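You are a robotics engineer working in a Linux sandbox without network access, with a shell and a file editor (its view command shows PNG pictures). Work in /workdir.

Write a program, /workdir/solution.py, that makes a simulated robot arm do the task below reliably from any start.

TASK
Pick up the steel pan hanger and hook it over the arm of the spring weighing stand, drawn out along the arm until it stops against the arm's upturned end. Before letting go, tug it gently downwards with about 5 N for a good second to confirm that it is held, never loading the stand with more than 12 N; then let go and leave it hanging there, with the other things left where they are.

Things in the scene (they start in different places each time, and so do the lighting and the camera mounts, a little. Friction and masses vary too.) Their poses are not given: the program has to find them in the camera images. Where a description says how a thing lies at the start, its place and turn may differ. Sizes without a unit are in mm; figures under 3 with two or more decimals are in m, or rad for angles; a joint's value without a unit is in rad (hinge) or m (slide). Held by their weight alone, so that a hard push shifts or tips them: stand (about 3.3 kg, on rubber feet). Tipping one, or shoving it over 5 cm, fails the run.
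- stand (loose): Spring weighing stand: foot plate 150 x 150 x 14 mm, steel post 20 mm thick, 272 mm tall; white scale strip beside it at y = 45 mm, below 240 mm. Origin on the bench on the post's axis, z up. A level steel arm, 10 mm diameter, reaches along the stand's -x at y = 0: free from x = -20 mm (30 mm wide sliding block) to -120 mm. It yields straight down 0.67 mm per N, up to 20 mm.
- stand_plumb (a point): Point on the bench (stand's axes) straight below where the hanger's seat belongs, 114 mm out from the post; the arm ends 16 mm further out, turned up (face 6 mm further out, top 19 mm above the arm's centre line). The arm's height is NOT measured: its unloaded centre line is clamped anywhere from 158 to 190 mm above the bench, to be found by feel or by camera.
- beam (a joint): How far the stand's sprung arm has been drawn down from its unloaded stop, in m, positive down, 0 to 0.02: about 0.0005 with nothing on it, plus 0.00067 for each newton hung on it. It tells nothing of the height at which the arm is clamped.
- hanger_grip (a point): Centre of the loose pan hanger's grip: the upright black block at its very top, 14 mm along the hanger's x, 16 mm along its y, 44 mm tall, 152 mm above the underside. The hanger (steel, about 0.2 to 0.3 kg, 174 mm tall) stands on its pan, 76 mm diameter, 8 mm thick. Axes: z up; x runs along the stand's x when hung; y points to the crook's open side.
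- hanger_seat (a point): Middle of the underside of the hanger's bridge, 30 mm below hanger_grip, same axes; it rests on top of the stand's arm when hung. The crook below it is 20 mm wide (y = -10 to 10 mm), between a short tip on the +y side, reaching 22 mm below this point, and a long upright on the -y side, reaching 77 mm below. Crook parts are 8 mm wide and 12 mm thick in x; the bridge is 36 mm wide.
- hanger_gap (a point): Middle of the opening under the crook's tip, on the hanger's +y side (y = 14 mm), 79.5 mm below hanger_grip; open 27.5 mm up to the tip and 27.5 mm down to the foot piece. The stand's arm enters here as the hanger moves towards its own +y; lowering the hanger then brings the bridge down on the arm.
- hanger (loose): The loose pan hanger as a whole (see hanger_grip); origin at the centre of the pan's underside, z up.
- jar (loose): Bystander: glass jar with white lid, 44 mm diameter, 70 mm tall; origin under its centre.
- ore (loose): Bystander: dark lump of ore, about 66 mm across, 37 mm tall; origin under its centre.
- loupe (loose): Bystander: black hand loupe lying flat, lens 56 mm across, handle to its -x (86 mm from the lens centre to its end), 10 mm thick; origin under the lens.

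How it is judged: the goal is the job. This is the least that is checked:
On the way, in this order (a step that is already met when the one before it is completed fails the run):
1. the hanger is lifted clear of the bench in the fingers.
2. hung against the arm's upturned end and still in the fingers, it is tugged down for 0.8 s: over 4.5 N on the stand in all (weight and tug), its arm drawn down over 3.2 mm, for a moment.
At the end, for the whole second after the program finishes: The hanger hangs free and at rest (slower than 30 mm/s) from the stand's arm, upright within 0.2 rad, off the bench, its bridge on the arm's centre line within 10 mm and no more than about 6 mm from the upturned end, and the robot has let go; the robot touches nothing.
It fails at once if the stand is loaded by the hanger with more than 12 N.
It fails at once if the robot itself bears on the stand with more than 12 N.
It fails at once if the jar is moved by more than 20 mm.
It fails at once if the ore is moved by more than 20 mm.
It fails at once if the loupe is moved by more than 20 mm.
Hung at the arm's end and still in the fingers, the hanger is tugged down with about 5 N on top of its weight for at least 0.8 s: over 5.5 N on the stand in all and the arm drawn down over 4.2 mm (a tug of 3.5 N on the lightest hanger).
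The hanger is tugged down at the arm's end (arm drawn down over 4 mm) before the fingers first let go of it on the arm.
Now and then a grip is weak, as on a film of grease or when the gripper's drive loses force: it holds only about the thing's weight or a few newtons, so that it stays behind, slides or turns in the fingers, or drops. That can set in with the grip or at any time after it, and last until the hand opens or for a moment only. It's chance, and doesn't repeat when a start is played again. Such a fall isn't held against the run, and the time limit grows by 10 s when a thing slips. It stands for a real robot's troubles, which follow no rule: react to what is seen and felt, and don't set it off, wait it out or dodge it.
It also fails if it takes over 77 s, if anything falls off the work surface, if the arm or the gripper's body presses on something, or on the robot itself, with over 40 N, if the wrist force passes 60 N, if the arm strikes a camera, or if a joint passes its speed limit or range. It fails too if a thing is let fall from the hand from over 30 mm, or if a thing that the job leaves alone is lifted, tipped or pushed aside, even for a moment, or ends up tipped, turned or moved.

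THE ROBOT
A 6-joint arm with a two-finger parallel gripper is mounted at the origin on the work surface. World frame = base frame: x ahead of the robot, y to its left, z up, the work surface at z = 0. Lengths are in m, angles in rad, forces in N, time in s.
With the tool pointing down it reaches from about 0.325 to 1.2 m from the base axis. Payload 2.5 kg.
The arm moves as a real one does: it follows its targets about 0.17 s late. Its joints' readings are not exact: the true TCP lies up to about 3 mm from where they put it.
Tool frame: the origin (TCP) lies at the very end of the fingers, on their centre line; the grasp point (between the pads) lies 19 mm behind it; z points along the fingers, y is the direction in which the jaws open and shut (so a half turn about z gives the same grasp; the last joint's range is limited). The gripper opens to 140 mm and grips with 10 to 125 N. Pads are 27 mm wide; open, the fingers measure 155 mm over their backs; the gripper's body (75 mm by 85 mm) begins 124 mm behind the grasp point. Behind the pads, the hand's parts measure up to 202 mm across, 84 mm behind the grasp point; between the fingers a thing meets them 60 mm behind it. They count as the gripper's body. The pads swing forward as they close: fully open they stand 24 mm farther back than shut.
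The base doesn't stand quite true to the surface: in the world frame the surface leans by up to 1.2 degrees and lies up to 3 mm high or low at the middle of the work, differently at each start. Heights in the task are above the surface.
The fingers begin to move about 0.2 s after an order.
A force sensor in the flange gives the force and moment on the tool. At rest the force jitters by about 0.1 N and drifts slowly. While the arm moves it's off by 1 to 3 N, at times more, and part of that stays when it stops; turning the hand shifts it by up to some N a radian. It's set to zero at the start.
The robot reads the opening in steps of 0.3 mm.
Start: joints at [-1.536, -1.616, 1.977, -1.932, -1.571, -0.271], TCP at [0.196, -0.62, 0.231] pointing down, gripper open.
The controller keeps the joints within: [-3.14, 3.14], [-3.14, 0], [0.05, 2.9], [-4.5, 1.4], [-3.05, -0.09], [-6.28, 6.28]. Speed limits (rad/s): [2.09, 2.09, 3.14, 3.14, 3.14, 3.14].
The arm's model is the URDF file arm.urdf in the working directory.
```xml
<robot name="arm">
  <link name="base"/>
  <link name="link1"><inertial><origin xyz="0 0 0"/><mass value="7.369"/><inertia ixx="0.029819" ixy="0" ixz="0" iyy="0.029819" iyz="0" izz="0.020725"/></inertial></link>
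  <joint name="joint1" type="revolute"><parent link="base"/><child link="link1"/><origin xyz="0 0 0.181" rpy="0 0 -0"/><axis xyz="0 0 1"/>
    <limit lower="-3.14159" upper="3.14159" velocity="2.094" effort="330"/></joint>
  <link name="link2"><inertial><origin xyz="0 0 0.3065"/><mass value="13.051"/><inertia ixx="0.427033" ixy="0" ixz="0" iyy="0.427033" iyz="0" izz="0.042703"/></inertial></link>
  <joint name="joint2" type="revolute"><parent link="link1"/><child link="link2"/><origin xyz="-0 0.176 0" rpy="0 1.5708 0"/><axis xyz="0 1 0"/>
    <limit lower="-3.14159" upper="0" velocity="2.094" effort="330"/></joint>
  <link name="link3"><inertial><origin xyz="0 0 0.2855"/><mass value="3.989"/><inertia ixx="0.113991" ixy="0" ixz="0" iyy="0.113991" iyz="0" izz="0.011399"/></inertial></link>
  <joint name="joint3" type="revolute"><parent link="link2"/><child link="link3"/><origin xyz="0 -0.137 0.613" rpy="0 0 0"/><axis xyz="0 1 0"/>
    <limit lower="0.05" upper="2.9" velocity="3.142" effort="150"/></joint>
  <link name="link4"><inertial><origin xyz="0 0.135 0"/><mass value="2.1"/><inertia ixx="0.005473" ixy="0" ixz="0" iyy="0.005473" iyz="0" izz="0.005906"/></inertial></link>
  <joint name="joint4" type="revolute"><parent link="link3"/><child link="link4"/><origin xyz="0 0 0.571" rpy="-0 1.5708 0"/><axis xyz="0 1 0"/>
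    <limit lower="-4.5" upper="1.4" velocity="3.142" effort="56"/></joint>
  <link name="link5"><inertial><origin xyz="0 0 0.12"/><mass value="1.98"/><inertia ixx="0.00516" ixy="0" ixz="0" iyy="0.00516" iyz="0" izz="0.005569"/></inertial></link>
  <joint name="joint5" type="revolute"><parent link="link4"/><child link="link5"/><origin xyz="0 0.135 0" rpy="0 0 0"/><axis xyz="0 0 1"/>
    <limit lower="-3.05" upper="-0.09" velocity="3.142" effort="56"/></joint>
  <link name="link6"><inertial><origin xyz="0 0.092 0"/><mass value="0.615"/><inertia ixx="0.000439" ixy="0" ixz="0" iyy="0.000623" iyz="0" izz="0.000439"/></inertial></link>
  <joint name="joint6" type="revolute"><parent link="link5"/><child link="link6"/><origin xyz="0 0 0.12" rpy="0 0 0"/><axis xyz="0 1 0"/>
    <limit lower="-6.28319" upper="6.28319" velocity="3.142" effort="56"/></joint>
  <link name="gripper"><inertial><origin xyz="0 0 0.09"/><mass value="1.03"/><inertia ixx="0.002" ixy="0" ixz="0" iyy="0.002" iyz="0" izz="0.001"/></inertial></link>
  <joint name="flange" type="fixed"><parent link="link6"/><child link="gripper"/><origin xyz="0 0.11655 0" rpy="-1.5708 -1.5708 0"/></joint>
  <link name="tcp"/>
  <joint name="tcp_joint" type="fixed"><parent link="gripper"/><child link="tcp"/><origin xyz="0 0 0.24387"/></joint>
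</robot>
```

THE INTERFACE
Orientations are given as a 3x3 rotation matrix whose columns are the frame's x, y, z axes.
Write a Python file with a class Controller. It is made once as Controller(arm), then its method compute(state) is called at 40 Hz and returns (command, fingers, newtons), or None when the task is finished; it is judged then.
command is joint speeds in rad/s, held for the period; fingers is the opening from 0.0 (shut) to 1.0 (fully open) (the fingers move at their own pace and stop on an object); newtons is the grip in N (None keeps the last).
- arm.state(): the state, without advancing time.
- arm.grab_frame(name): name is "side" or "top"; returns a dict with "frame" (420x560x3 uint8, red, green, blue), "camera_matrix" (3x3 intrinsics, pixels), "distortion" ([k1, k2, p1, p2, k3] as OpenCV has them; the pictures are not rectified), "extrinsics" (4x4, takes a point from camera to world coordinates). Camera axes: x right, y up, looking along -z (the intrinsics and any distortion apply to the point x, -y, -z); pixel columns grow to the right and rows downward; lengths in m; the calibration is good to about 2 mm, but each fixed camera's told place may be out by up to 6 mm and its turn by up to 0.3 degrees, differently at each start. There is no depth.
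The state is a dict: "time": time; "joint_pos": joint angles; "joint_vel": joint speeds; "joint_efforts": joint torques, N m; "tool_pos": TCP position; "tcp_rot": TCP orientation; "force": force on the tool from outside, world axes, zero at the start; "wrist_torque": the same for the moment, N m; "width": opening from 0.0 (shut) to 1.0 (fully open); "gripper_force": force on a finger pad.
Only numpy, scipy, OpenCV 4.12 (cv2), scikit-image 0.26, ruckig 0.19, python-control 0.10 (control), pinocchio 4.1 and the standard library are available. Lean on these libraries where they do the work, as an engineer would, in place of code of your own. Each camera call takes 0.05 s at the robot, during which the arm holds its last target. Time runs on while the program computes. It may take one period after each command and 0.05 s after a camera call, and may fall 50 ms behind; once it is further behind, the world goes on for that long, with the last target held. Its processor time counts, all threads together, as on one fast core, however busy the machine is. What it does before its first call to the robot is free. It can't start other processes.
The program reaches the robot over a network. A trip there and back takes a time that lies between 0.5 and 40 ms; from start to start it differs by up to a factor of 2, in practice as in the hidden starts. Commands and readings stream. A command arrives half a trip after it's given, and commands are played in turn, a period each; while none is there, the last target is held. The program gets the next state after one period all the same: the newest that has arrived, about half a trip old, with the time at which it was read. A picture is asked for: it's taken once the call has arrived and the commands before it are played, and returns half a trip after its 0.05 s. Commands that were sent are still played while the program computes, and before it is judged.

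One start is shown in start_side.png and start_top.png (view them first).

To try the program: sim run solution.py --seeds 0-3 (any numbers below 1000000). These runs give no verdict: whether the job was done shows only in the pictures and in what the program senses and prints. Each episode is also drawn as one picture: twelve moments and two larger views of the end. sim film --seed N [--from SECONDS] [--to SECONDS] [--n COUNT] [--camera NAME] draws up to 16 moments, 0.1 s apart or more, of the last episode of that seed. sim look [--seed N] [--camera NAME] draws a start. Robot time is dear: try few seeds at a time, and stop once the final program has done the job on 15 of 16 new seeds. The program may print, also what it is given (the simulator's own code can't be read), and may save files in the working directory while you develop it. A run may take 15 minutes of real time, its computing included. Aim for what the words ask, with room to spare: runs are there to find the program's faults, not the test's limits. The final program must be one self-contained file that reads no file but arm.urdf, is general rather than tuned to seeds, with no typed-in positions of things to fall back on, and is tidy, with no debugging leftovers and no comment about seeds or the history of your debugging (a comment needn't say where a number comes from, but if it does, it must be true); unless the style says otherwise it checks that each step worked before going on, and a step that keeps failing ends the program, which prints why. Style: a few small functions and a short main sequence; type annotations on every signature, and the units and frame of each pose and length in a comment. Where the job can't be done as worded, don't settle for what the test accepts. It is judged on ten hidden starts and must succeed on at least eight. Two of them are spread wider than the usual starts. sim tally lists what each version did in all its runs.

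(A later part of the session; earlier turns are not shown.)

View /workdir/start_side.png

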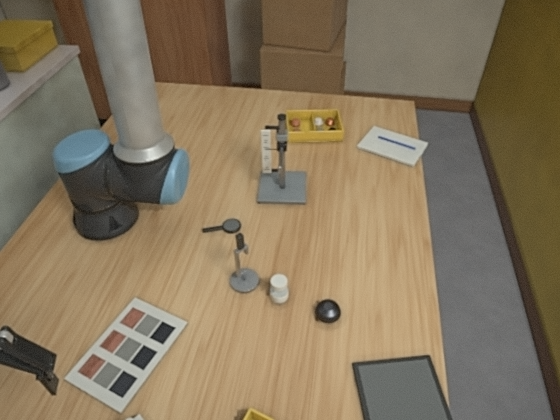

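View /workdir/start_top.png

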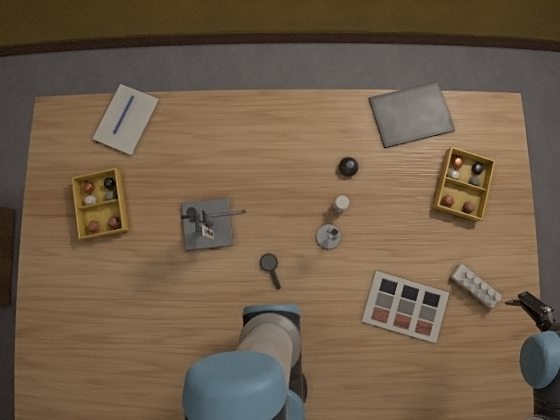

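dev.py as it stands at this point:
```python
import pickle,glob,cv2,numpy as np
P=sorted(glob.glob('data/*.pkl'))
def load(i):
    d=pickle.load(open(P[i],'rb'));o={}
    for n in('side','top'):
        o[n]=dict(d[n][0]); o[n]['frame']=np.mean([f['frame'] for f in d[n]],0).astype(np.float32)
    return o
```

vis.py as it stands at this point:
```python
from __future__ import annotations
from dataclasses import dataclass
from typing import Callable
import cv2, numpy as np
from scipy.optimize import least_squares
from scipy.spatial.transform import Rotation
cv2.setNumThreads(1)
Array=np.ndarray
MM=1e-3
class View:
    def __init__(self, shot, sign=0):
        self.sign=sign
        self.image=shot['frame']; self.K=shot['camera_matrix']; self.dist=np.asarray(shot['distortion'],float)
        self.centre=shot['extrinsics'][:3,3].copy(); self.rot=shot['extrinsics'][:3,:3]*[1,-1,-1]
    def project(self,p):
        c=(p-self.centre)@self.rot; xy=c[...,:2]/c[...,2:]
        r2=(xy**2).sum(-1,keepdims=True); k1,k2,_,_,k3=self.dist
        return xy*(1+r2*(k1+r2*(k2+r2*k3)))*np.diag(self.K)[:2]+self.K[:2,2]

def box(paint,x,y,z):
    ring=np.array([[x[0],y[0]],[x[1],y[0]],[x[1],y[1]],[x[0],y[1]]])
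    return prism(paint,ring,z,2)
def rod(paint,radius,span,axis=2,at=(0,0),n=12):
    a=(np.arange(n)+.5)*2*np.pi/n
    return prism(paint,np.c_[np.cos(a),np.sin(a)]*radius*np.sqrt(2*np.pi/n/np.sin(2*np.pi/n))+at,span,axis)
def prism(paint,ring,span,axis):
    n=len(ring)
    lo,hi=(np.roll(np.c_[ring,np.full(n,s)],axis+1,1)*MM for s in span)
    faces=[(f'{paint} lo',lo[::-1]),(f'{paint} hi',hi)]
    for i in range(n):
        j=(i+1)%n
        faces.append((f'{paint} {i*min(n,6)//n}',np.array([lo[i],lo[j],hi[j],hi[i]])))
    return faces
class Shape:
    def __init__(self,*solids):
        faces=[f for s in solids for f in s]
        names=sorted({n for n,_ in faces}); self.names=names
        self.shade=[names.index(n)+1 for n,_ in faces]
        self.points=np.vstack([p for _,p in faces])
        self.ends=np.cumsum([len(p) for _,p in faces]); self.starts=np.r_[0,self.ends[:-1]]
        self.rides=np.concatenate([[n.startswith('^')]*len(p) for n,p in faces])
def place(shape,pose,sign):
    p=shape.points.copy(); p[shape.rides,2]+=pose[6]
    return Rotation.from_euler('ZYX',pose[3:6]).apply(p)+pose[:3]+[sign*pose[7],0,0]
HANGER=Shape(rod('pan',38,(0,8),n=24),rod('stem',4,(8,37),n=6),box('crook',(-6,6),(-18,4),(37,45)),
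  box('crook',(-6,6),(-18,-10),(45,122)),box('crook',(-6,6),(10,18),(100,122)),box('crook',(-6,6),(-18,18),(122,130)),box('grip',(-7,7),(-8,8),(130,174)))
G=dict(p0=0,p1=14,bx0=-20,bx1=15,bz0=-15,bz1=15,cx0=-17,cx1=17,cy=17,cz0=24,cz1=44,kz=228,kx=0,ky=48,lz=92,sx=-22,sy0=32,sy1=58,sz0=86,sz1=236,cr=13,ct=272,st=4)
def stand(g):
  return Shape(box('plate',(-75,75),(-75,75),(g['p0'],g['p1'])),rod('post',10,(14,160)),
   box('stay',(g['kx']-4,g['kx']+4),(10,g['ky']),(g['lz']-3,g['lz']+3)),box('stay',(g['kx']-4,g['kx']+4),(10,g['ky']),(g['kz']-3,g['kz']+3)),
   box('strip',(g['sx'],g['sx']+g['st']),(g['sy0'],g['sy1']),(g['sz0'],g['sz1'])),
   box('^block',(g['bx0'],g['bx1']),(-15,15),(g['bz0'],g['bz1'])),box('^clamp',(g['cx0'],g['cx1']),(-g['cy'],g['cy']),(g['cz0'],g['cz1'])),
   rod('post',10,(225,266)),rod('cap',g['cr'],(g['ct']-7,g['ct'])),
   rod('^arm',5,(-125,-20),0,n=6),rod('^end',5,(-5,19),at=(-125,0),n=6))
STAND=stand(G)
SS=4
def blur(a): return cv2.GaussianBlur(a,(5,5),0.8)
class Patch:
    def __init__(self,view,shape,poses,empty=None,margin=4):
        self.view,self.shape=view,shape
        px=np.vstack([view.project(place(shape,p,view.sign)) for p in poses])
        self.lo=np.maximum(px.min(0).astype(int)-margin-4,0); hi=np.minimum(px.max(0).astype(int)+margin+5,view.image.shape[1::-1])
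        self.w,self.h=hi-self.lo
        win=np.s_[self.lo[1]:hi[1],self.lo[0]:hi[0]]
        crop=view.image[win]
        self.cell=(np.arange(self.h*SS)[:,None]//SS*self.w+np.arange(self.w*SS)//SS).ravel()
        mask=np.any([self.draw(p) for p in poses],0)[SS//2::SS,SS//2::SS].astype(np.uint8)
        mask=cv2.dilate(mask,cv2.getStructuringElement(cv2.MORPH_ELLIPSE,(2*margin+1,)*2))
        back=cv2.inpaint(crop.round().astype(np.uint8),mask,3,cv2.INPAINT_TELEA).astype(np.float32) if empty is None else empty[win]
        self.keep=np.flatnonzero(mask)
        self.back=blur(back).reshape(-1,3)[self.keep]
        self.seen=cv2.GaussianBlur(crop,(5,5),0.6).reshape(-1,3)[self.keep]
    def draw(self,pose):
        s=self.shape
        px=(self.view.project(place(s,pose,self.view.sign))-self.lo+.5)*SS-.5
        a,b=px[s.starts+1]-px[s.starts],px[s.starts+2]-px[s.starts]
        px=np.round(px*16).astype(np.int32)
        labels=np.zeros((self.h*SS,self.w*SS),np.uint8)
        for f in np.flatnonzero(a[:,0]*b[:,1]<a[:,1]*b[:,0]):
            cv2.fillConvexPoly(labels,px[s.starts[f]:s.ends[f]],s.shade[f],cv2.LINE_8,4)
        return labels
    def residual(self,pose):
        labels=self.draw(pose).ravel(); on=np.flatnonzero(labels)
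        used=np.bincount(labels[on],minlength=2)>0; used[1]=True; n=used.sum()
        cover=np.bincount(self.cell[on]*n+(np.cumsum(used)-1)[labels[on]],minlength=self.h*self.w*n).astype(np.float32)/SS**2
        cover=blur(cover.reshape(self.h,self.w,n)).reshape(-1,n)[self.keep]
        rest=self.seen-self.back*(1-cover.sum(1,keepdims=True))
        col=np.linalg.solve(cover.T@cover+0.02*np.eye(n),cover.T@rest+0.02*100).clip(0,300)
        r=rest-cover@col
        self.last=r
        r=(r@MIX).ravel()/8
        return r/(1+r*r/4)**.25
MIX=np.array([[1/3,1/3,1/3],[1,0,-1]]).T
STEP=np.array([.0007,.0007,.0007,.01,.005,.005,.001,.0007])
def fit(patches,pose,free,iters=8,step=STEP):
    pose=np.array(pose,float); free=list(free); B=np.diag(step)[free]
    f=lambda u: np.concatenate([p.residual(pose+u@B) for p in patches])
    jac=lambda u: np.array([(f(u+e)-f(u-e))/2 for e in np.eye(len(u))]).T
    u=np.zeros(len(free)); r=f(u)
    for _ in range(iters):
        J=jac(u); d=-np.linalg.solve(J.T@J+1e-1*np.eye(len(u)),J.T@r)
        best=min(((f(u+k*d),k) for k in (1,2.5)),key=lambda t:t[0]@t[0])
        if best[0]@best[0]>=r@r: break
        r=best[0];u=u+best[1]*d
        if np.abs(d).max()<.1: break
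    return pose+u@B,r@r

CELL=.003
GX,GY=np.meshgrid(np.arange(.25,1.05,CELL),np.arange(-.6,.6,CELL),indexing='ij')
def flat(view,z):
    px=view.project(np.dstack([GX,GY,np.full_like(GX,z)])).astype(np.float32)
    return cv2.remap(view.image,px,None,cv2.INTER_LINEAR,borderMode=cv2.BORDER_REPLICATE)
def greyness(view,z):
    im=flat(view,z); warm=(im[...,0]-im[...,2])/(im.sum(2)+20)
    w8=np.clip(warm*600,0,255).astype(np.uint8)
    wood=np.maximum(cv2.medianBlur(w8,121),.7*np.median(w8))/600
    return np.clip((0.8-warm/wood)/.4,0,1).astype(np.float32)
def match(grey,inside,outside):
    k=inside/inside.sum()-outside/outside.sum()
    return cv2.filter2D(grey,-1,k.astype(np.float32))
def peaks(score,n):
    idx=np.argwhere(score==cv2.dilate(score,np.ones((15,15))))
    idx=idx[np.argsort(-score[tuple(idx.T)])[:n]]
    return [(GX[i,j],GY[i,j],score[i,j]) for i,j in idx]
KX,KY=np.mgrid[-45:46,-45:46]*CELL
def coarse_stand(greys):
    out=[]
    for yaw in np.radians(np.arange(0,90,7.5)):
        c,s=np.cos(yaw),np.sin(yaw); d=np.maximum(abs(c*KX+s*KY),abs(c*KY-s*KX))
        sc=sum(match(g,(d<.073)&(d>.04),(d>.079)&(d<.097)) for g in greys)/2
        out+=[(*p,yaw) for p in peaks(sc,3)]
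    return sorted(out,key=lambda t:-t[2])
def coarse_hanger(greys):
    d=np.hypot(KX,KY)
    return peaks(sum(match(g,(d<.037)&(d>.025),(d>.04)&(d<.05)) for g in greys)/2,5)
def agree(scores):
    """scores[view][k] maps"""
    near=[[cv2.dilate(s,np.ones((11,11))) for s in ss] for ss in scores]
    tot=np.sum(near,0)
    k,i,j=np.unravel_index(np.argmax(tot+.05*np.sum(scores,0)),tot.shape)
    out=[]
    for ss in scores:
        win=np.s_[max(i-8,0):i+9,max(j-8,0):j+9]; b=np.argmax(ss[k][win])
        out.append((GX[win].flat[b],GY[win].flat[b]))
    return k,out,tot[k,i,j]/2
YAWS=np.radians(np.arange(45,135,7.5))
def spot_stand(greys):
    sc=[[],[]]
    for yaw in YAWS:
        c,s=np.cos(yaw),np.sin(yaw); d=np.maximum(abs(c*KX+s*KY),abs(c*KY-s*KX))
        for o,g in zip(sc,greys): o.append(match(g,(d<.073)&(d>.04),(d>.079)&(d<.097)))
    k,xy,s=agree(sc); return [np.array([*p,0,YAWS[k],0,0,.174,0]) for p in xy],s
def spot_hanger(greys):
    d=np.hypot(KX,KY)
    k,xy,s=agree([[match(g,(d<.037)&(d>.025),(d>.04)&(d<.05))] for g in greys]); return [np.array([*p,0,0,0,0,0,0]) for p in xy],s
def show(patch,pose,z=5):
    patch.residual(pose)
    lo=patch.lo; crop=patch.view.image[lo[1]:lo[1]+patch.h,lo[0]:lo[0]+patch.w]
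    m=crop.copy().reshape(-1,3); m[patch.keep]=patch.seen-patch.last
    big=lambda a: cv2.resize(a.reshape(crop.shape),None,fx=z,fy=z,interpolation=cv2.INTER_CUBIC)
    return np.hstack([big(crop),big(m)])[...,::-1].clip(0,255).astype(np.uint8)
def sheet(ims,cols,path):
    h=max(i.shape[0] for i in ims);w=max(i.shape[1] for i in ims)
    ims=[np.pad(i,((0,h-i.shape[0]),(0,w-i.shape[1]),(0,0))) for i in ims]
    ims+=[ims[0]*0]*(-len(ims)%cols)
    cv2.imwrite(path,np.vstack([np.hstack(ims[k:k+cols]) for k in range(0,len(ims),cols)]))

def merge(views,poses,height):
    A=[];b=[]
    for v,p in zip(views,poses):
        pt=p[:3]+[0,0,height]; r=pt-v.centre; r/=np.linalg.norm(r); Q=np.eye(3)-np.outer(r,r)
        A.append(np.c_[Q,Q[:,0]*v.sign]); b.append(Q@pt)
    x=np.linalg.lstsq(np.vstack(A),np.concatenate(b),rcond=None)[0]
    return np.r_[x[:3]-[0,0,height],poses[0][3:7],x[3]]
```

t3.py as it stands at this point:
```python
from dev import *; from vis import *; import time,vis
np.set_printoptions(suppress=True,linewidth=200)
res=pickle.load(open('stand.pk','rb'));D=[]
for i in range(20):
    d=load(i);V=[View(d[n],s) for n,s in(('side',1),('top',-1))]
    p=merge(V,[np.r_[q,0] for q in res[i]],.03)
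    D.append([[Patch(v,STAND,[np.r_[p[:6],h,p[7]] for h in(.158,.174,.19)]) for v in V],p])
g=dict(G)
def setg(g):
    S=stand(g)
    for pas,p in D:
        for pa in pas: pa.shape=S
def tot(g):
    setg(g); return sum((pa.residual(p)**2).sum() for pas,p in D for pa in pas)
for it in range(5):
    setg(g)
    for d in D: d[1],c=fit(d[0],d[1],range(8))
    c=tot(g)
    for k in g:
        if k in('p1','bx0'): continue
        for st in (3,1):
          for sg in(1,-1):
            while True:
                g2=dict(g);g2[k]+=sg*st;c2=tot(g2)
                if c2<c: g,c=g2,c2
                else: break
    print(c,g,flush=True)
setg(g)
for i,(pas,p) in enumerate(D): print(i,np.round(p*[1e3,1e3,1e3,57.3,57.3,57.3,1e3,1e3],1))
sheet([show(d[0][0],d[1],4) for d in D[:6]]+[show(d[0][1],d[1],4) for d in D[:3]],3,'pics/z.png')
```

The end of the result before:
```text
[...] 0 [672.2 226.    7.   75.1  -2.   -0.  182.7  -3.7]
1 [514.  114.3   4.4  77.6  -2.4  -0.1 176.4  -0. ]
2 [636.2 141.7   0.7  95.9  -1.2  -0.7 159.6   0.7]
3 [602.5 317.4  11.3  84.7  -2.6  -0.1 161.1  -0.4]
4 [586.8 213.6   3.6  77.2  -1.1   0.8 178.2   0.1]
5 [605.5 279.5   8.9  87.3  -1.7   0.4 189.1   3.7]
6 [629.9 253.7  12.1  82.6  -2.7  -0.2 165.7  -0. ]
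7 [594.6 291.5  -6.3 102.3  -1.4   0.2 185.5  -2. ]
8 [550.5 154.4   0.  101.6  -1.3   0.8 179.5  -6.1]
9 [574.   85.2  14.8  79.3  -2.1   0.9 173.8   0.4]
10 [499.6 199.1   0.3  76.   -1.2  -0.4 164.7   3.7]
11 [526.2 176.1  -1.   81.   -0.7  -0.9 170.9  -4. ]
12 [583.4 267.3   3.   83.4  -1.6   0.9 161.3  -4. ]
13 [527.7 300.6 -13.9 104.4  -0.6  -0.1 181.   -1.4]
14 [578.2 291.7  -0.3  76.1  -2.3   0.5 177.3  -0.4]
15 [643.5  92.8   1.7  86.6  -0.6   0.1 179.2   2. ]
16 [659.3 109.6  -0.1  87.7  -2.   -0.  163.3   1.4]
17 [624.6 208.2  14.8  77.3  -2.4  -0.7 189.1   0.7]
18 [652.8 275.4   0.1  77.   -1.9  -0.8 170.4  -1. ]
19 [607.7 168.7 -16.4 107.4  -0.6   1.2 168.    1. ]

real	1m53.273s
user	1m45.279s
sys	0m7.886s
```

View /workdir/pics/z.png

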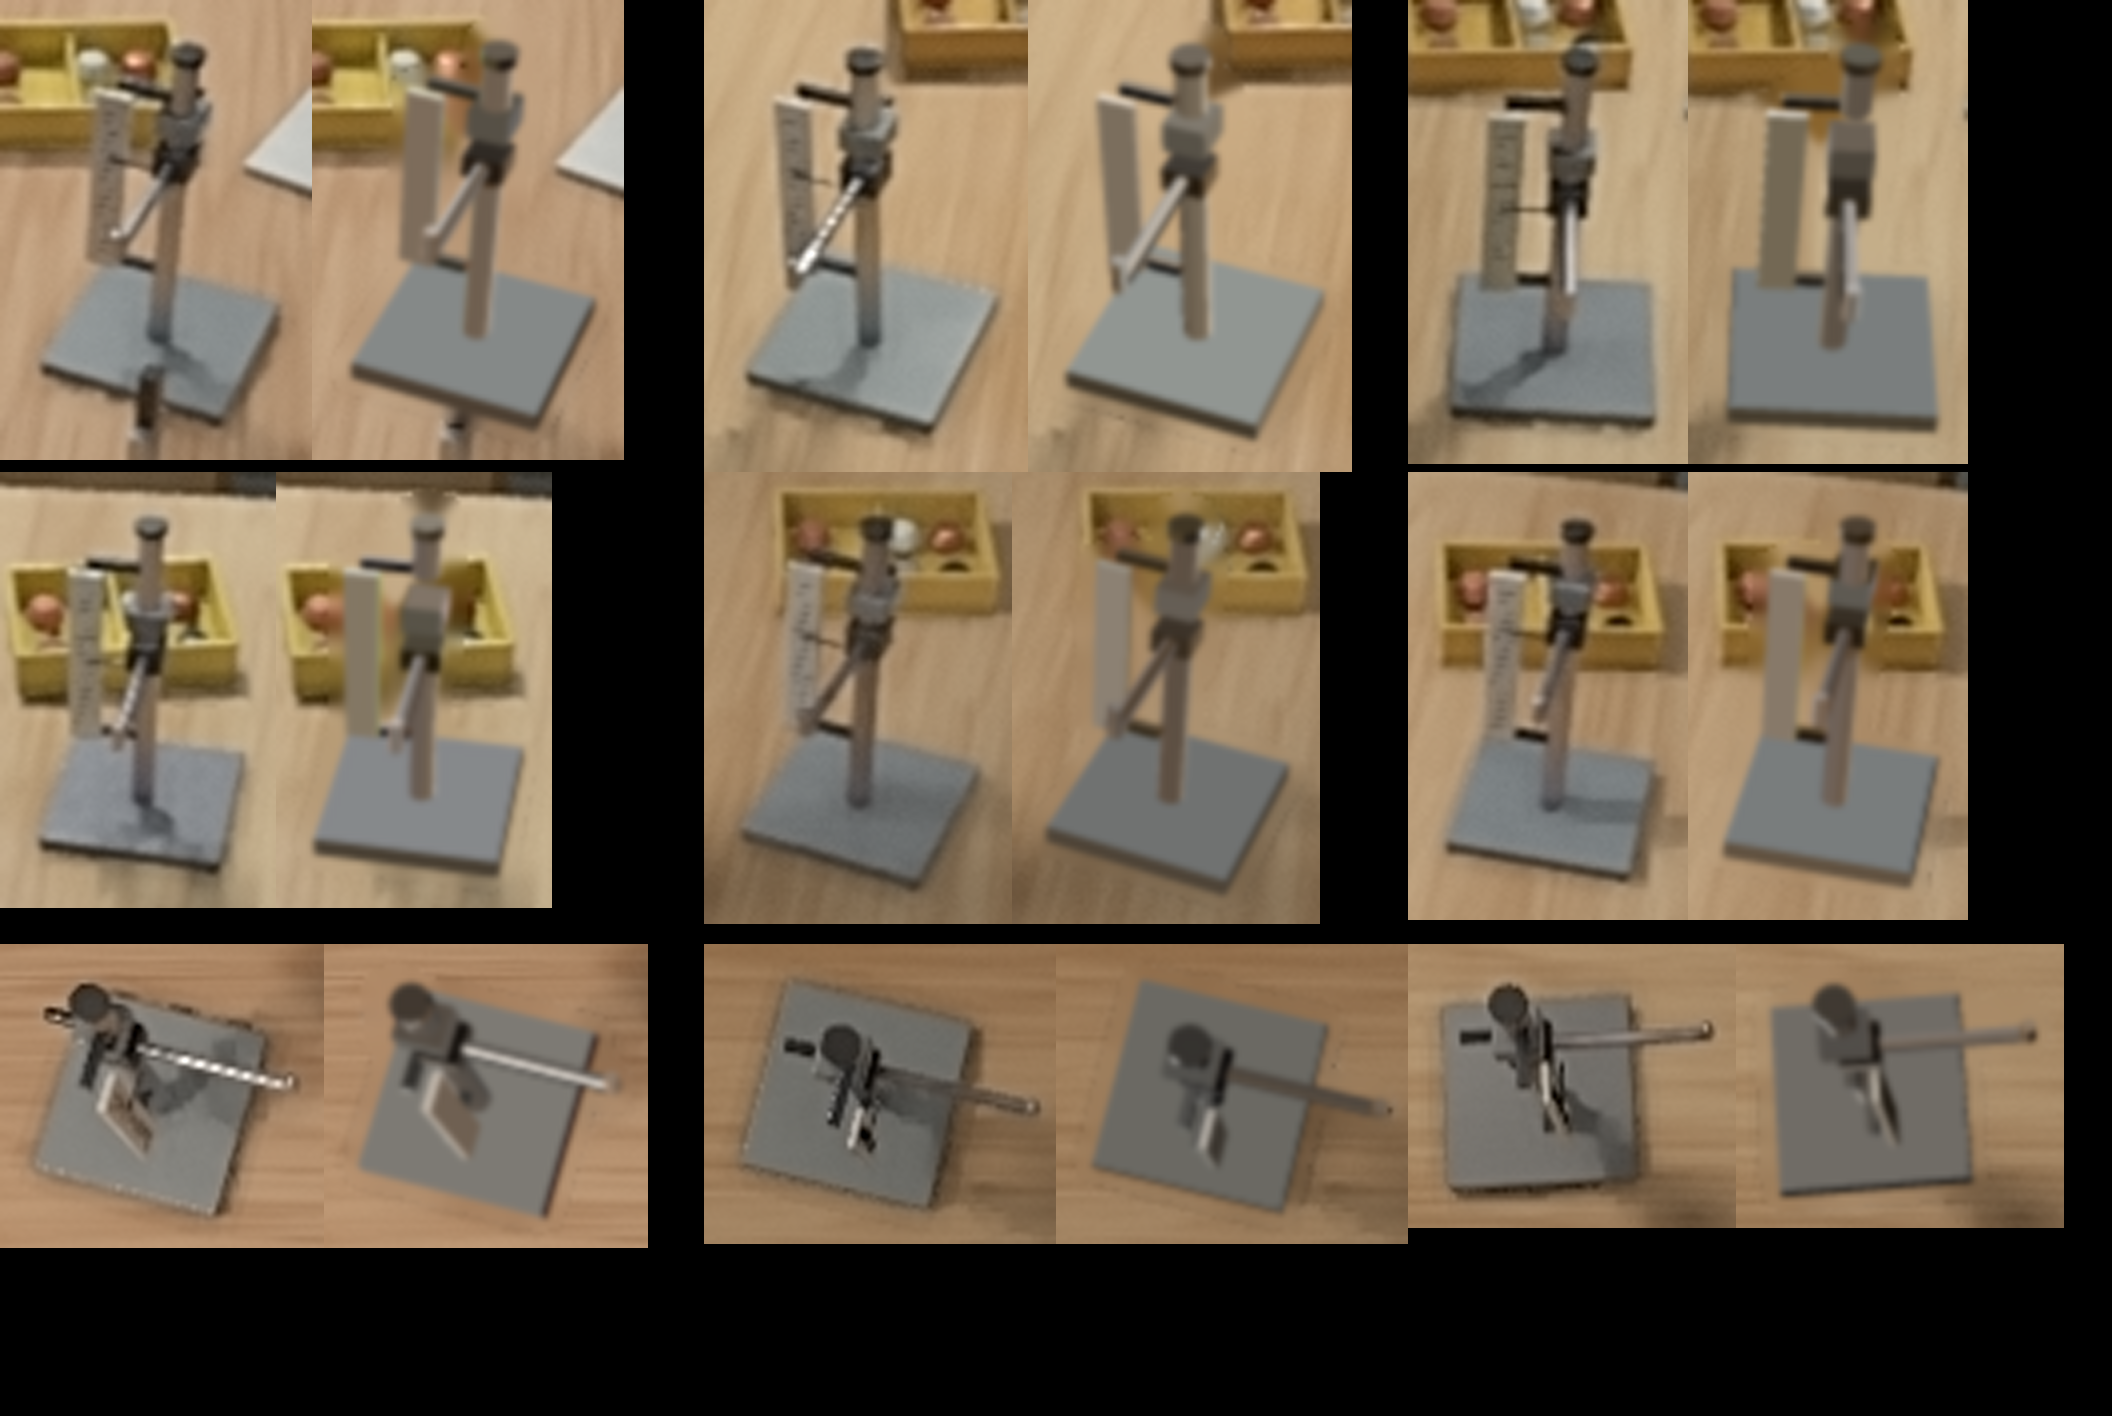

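```bash
cd /workdir; python - <<'E'
import re
s=open('vis.py').read()
s=re.sub(r"G=dict\(.*\n","G={'px':0,'pw':75,'p0': 0, 'p1': 14, 'bx0': -20, 'bx1': 10, 'bz0': -10, 'bz1': 10, 'cx0': -15, 'cx1': 18, 'cy': 15, 'cz0': 21, 'cz1': 43, 'kz': 234, 'kx': -2, 'ky': 48, 'lz': 80, 'sx': -22, 'sy0': 32, 'sy1': 58, 'sz0': 85, 'sz1': 236, 'cr': 13, 'ct': 272, 'st': 6}\n",s)
s=s.replace("box('plate',(-75,75),(-75,75)","box('plate',(g['px']-g['pw'],g['px']+g['pw']),(-g['pw'],g['pw'])")
open('vis.py','w').write(s)
s=open('t3.py').read()
s=s.replace("g=dict(G)","import sys;g=dict(G);g['px']=int(sys.argv[1])").replace("range(5)","range(4)").replace("in('p1','bx0')","in('p1','bx0','px','pw')")
s=s.replace("for i,(pas,p) in enumerate(D): print(i,","print(np.mean([d[1] for d in D],0)*57.3)\nfor i,(pas,p) in enumerate(D[:0]): print(i,").replace("'pics/z.png'","f'pics/z{sys.argv[1]}.png'")
open('t3.py','w').write(s)
E
for px in 0 4 7 10; do (OMP_NUM_THREADS=1 python t3.py $px | tail -3 > o$px.txt) & done; wait; tail o*.txt
```

```bash
cd /workdir; cat > t4.py <<'E'
from dev import *; from vis import *; import time
np.set_printoptions(suppress=True,linewidth=200)
ims=[];res=[]
Y=np.eye(8)[3]
for i in range(20):
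    d=load(i);V=[View(d[n],s) for n,s in(('side',1),('top',-1))]
    g=[greyness(v,.011) for v in V]
    ps,s=spot_hanger(g);t=time.process_time()
    p=merge(V,ps,.011);p[2]+=.003
    yaws=np.radians(np.arange(0,360,15))
    pas=[Patch(v,HANGER,[p+Y*a for a in yaws[::3]],margin=3) for v in V]
    cost=lambda p:sum((pa.residual(p)**2).sum() for pa in pas)
    for k in range(2):
        cs=np.array([cost(np.r_[p[:3],a,p[4:]]) for a in yaws]); p[3]=yaws[np.argmin(cs)]
        p,c=fit(pas,p,[0,1,2,3,4,5,7],step=STEP*[1,1,1,8,1,1,1,1])
    alt=[fit(pas,p+Y*a,[0,1,2,3,4,5,7],step=STEP*[1,1,1,8,1,1,1,1]) for a in(np.pi/2,np.pi,-np.pi/2)]
    print(i,round(s,2),np.round(p*[1e3,1e3,1e3,57.3,57.3,57.3,1e3,1e3],1),round(c),[(round(a[0][3]*57.3)%360,round(a[1])) for a in alt],round(time.process_time()-t,2))
    ims.append(np.vstack([cv2.resize(show(pa,p,4),(320,h)) for pa,h in zip(pas,(330,170))]))
sheet(ims,7,'pics/zh.png')
E
OMP_NUM_THREADS=1 python t4.py
```

View /workdir/pics/zh.png

```text
==> o0.txt <==
261504.71699204223 {'px': 0, 'pw': 75, 'p0': 0, 'p1': 14, 'bx0': -20, 'bx1': 9, 'bz0': -9, 'bz1': 7, 'cx0': -14, 'cx1': 18, 'cy': 15, 'cz0': 20, 'cz1': 43, 'kz': 235, 'kx': -4, 'ky': 48, 'lz': 79, 'sx': -24, 'sy0': 32, 'sy1': 58, 'sz0': 86, 'sz1': 235, 'cr': 13, 'ct': 270, 'st': 8}
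261200.29345174716 {'px': 0, 'pw': 75, 'p0': 0, 'p1': 14, 'bx0': -20, 'bx1': 9, 'bz0': -9, 'bz1': 6, 'cx0': -14, 'cx1': 18, 'cy': 15, 'cz0': 20, 'cz1': 43, 'kz': 235, 'kx': -4, 'ky': 48, 'lz': 79, 'sx': -24, 'sy0': 32, 'sy1': 58, 'sz0': 85, 'sz1': 235, 'cr': 13, 'ct': 270, 'st': 8}
[34.00425854 11.9434348   0.11346893 86.07485028 -1.87253024  0.09526007  9.97988576 -0.02562215]

==> o10.txt <==
249180.51896231686 {'px': 10, 'pw': 75, 'p0': -2, 'p1': 14, 'bx0': -20, 'bx1': 11, 'bz0': -8, 'bz1': 6, 'cx0': -12, 'cx1': 19, 'cy': 15, 'cz0': 19, 'cz1': 42, 'kz': 236, 'kx': -3, 'ky': 49, 'lz': 85, 'sx': -22, 'sy0': 32, 'sy1': 58, 'sz0': 90, 'sz1': 236, 'cr': 13, 'ct': 272, 'st': 6}
249071.12747475307 {'px': 10, 'pw': 75, 'p0': -2, 'p1': 14, 'bx0': -20, 'bx1': 11, 'bz0': -8, 'bz1': 6, 'cx0': -12, 'cx1': 19, 'cy': 15, 'cz0': 19, 'cz1': 42, 'kz': 236, 'kx': -3, 'ky': 48, 'lz': 85, 'sx': -22, 'sy0': 32, 'sy1': 58, 'sz0': 90, 'sz1': 236, 'cr': 13, 'ct': 272, 'st': 6}
[33.97428185 11.42405334  0.0250508  85.98246469  0.04920698  0.09843104 10.11651741 -0.02244684]

==> o4.txt <==
254115.46757165232 {'px': 4, 'pw': 75, 'p0': -2, 'p1': 14, 'bx0': -20, 'bx1': 9, 'bz0': -9, 'bz1': 6, 'cx0': -13, 'cx1': 19, 'cy': 15, 'cz0': 19, 'cz1': 43, 'kz': 235, 'kx': -4, 'ky': 48, 'lz': 81, 'sx': -22, 'sy0': 32, 'sy1': 58, 'sz0': 86, 'sz1': 235, 'cr': 13, 'ct': 271, 'st': 6}
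253767.45060635248 {'px': 4, 'pw': 75, 'p0': -2, 'p1': 14, 'bx0': -20, 'bx1': 9, 'bz0': -8, 'bz1': 6, 'cx0': -13, 'cx1': 19, 'cy': 15, 'cz0': 19, 'cz1': 43, 'kz': 235, 'kx': -4, 'ky': 48, 'lz': 81, 'sx': -22, 'sy0': 32, 'sy1': 58, 'sz0': 86, 'sz1': 235, 'cr': 13, 'ct': 271, 'st': 6}
[33.99338066 11.7229696   0.09897036 86.02114606 -1.14696311  0.07205591 10.03386176 -0.02422543]

==> o7.txt <==
251208.74521916022 {'px': 7, 'pw': 75, 'p0': -2, 'p1': 14, 'bx0': -20, 'bx1': 11, 'bz0': -8, 'bz1': 6, 'cx0': -13, 'cx1': 18, 'cy': 15, 'cz0': 20, 'cz1': 43, 'kz': 234, 'kx': -2, 'ky': 48, 'lz': 81, 'sx': -22, 'sy0': 32, 'sy1': 58, 'sz0': 88, 'sz1': 236, 'cr': 13, 'ct': 271, 'st': 6}
251171.72080730123 {'px': 7, 'pw': 75, 'p0': -2, 'p1': 14, 'bx0': -20, 'bx1': 11, 'bz0': -8, 'bz1': 6, 'cx0': -13, 'cx1': 18, 'cy': 15, 'cz0': 20, 'cz1': 43, 'kz': 234, 'kx': -2, 'ky': 48, 'lz': 81, 'sx': -22, 'sy0': 32, 'sy1': 58, 'sz0': 88, 'sz1': 236, 'cr': 13, 'ct': 271, 'st': 6}
[33.98548411 11.57590596  0.05488991 86.03871456 -0.54469374  0.05009845 10.07181959 -0.02247926]
```

```text
0 0.86 [669.1  -6.    1.1 165.8  -0.8  -0.4   0.   -3. ] 3628 [(198, 4690), (358, 4245), (38, 4916)] 1.72
1 0.89 [ 519.6 -249.2   -0.8  283.3    0.3    0.7    0.     1. ] 4045 [(13, 5718), (108, 5718), (195, 5288)] 0.97
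2 0.9 [486.6 -71.3  -3.4 280.1  -0.9   0.6   0.    2.2] 2721 [(14, 4585), (109, 3497), (217, 3773)] 1.32
3 0.81 [ 484.8 -150.5   -1.9  298.4    1.6    1.     0.    -0.1] 5196 [(8, 8411), (123, 6907), (215, 7860)] 1.37
4 0.93 [480.8   3.3   1.6 113.1  -0.3   0.9   0.    0.2] 2140 [(224, 2201), (280, 2374), (47, 2078)] 1.05
5 0.91 [ 442.3 -306.2    8.1   26.7    0.4    0.6    0.     2.6] 3548 [(119, 6002), (206, 3729), (285, 5951)] 0.9
6 0.91 [ 486.  -212.4   -0.4  153.8   -0.2   -1.     0.    -0.1] 3538 [(233, 5041), (339, 5636), (53, 4844)] 1.23
7 0.91 [ 460.4 -163.7   -5.1   97.1    0.2    0.8    0.    -0.9] 1795 [(177, 2685), (278, 2298), (9, 3246)] 1.07
8 0.92 [ 543.7 -285.5    0.1  206.8   -0.8    0.2    0.    -4.7] 3353 [(289, 6380), (14, 4470), (165, 5464)] 1.08
9 0.89 [ 497.4 -195.4    9.9  345.     1.4    0.2    0.     0.4] 3037 [(100, 5434), (171, 4659), (237, 4364)] 1.46
10 0.9 [483.9 -91.8  -1.5 241.   -0.3   0.6   0.    3.4] 2592 [(324, 3202), (65, 3917), (145, 3494)] 0.99
11 0.93 [ 610.3 -287.9    2.   210.3    0.4    1.     0.    -2.2] 3231 [(313, 5452), (30, 4195), (166, 4732)] 1.38
12 0.83 [577.1  -6.4  -0.2 344.3   1.   -0.    0.   -4. ] 3455 [(109, 5562), (176, 4251), (217, 4077)] 1.16
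13 0.93 [ 424.  -192.7  -12.4  313.    -1.     0.3    0.    -1.5] 3023 [(43, 4925), (126, 3959), (232, 4097)] 0.88
14 0.92 [ 477.5 -169.7   -8.6  186.8   -0.    -1.     0.    -0.5] 2656 [(285, 4309), (11, 3254), (108, 4310)] 1.26
15 0.93 [ 599.5 -345.3    4.8  120.     0.6    0.3    0.     2.4] 4208 [(207, 5836), (295, 5129), (29, 5909)] 0.9
16 0.9 [ 414.2 -382.8  -15.2   32.6   -1.2   -0.4    0.     0.3] 5417 [(117, 8824), (207, 6133), (296, 8668)] 1.11
17 0.94 [ 425.2 -293.5    0.4  120.     0.4   -1.1    0.    -0.9] 3760 [(208, 5751), (298, 5102), (37, 6042)] 1.07
18 0.9 [ 543.9 -159.3  -11.    30.1   -1.2   -0.1    0.    -1.8] 3241 [(108, 4270), (204, 3493), (290, 4720)] 1.07
19 0.9 [ 450.  -332.5  -16.1  315.     0.1   -1.     0.    -0.5] 3780 [(42, 6875), (141, 5668), (234, 5939)] 1.24
```

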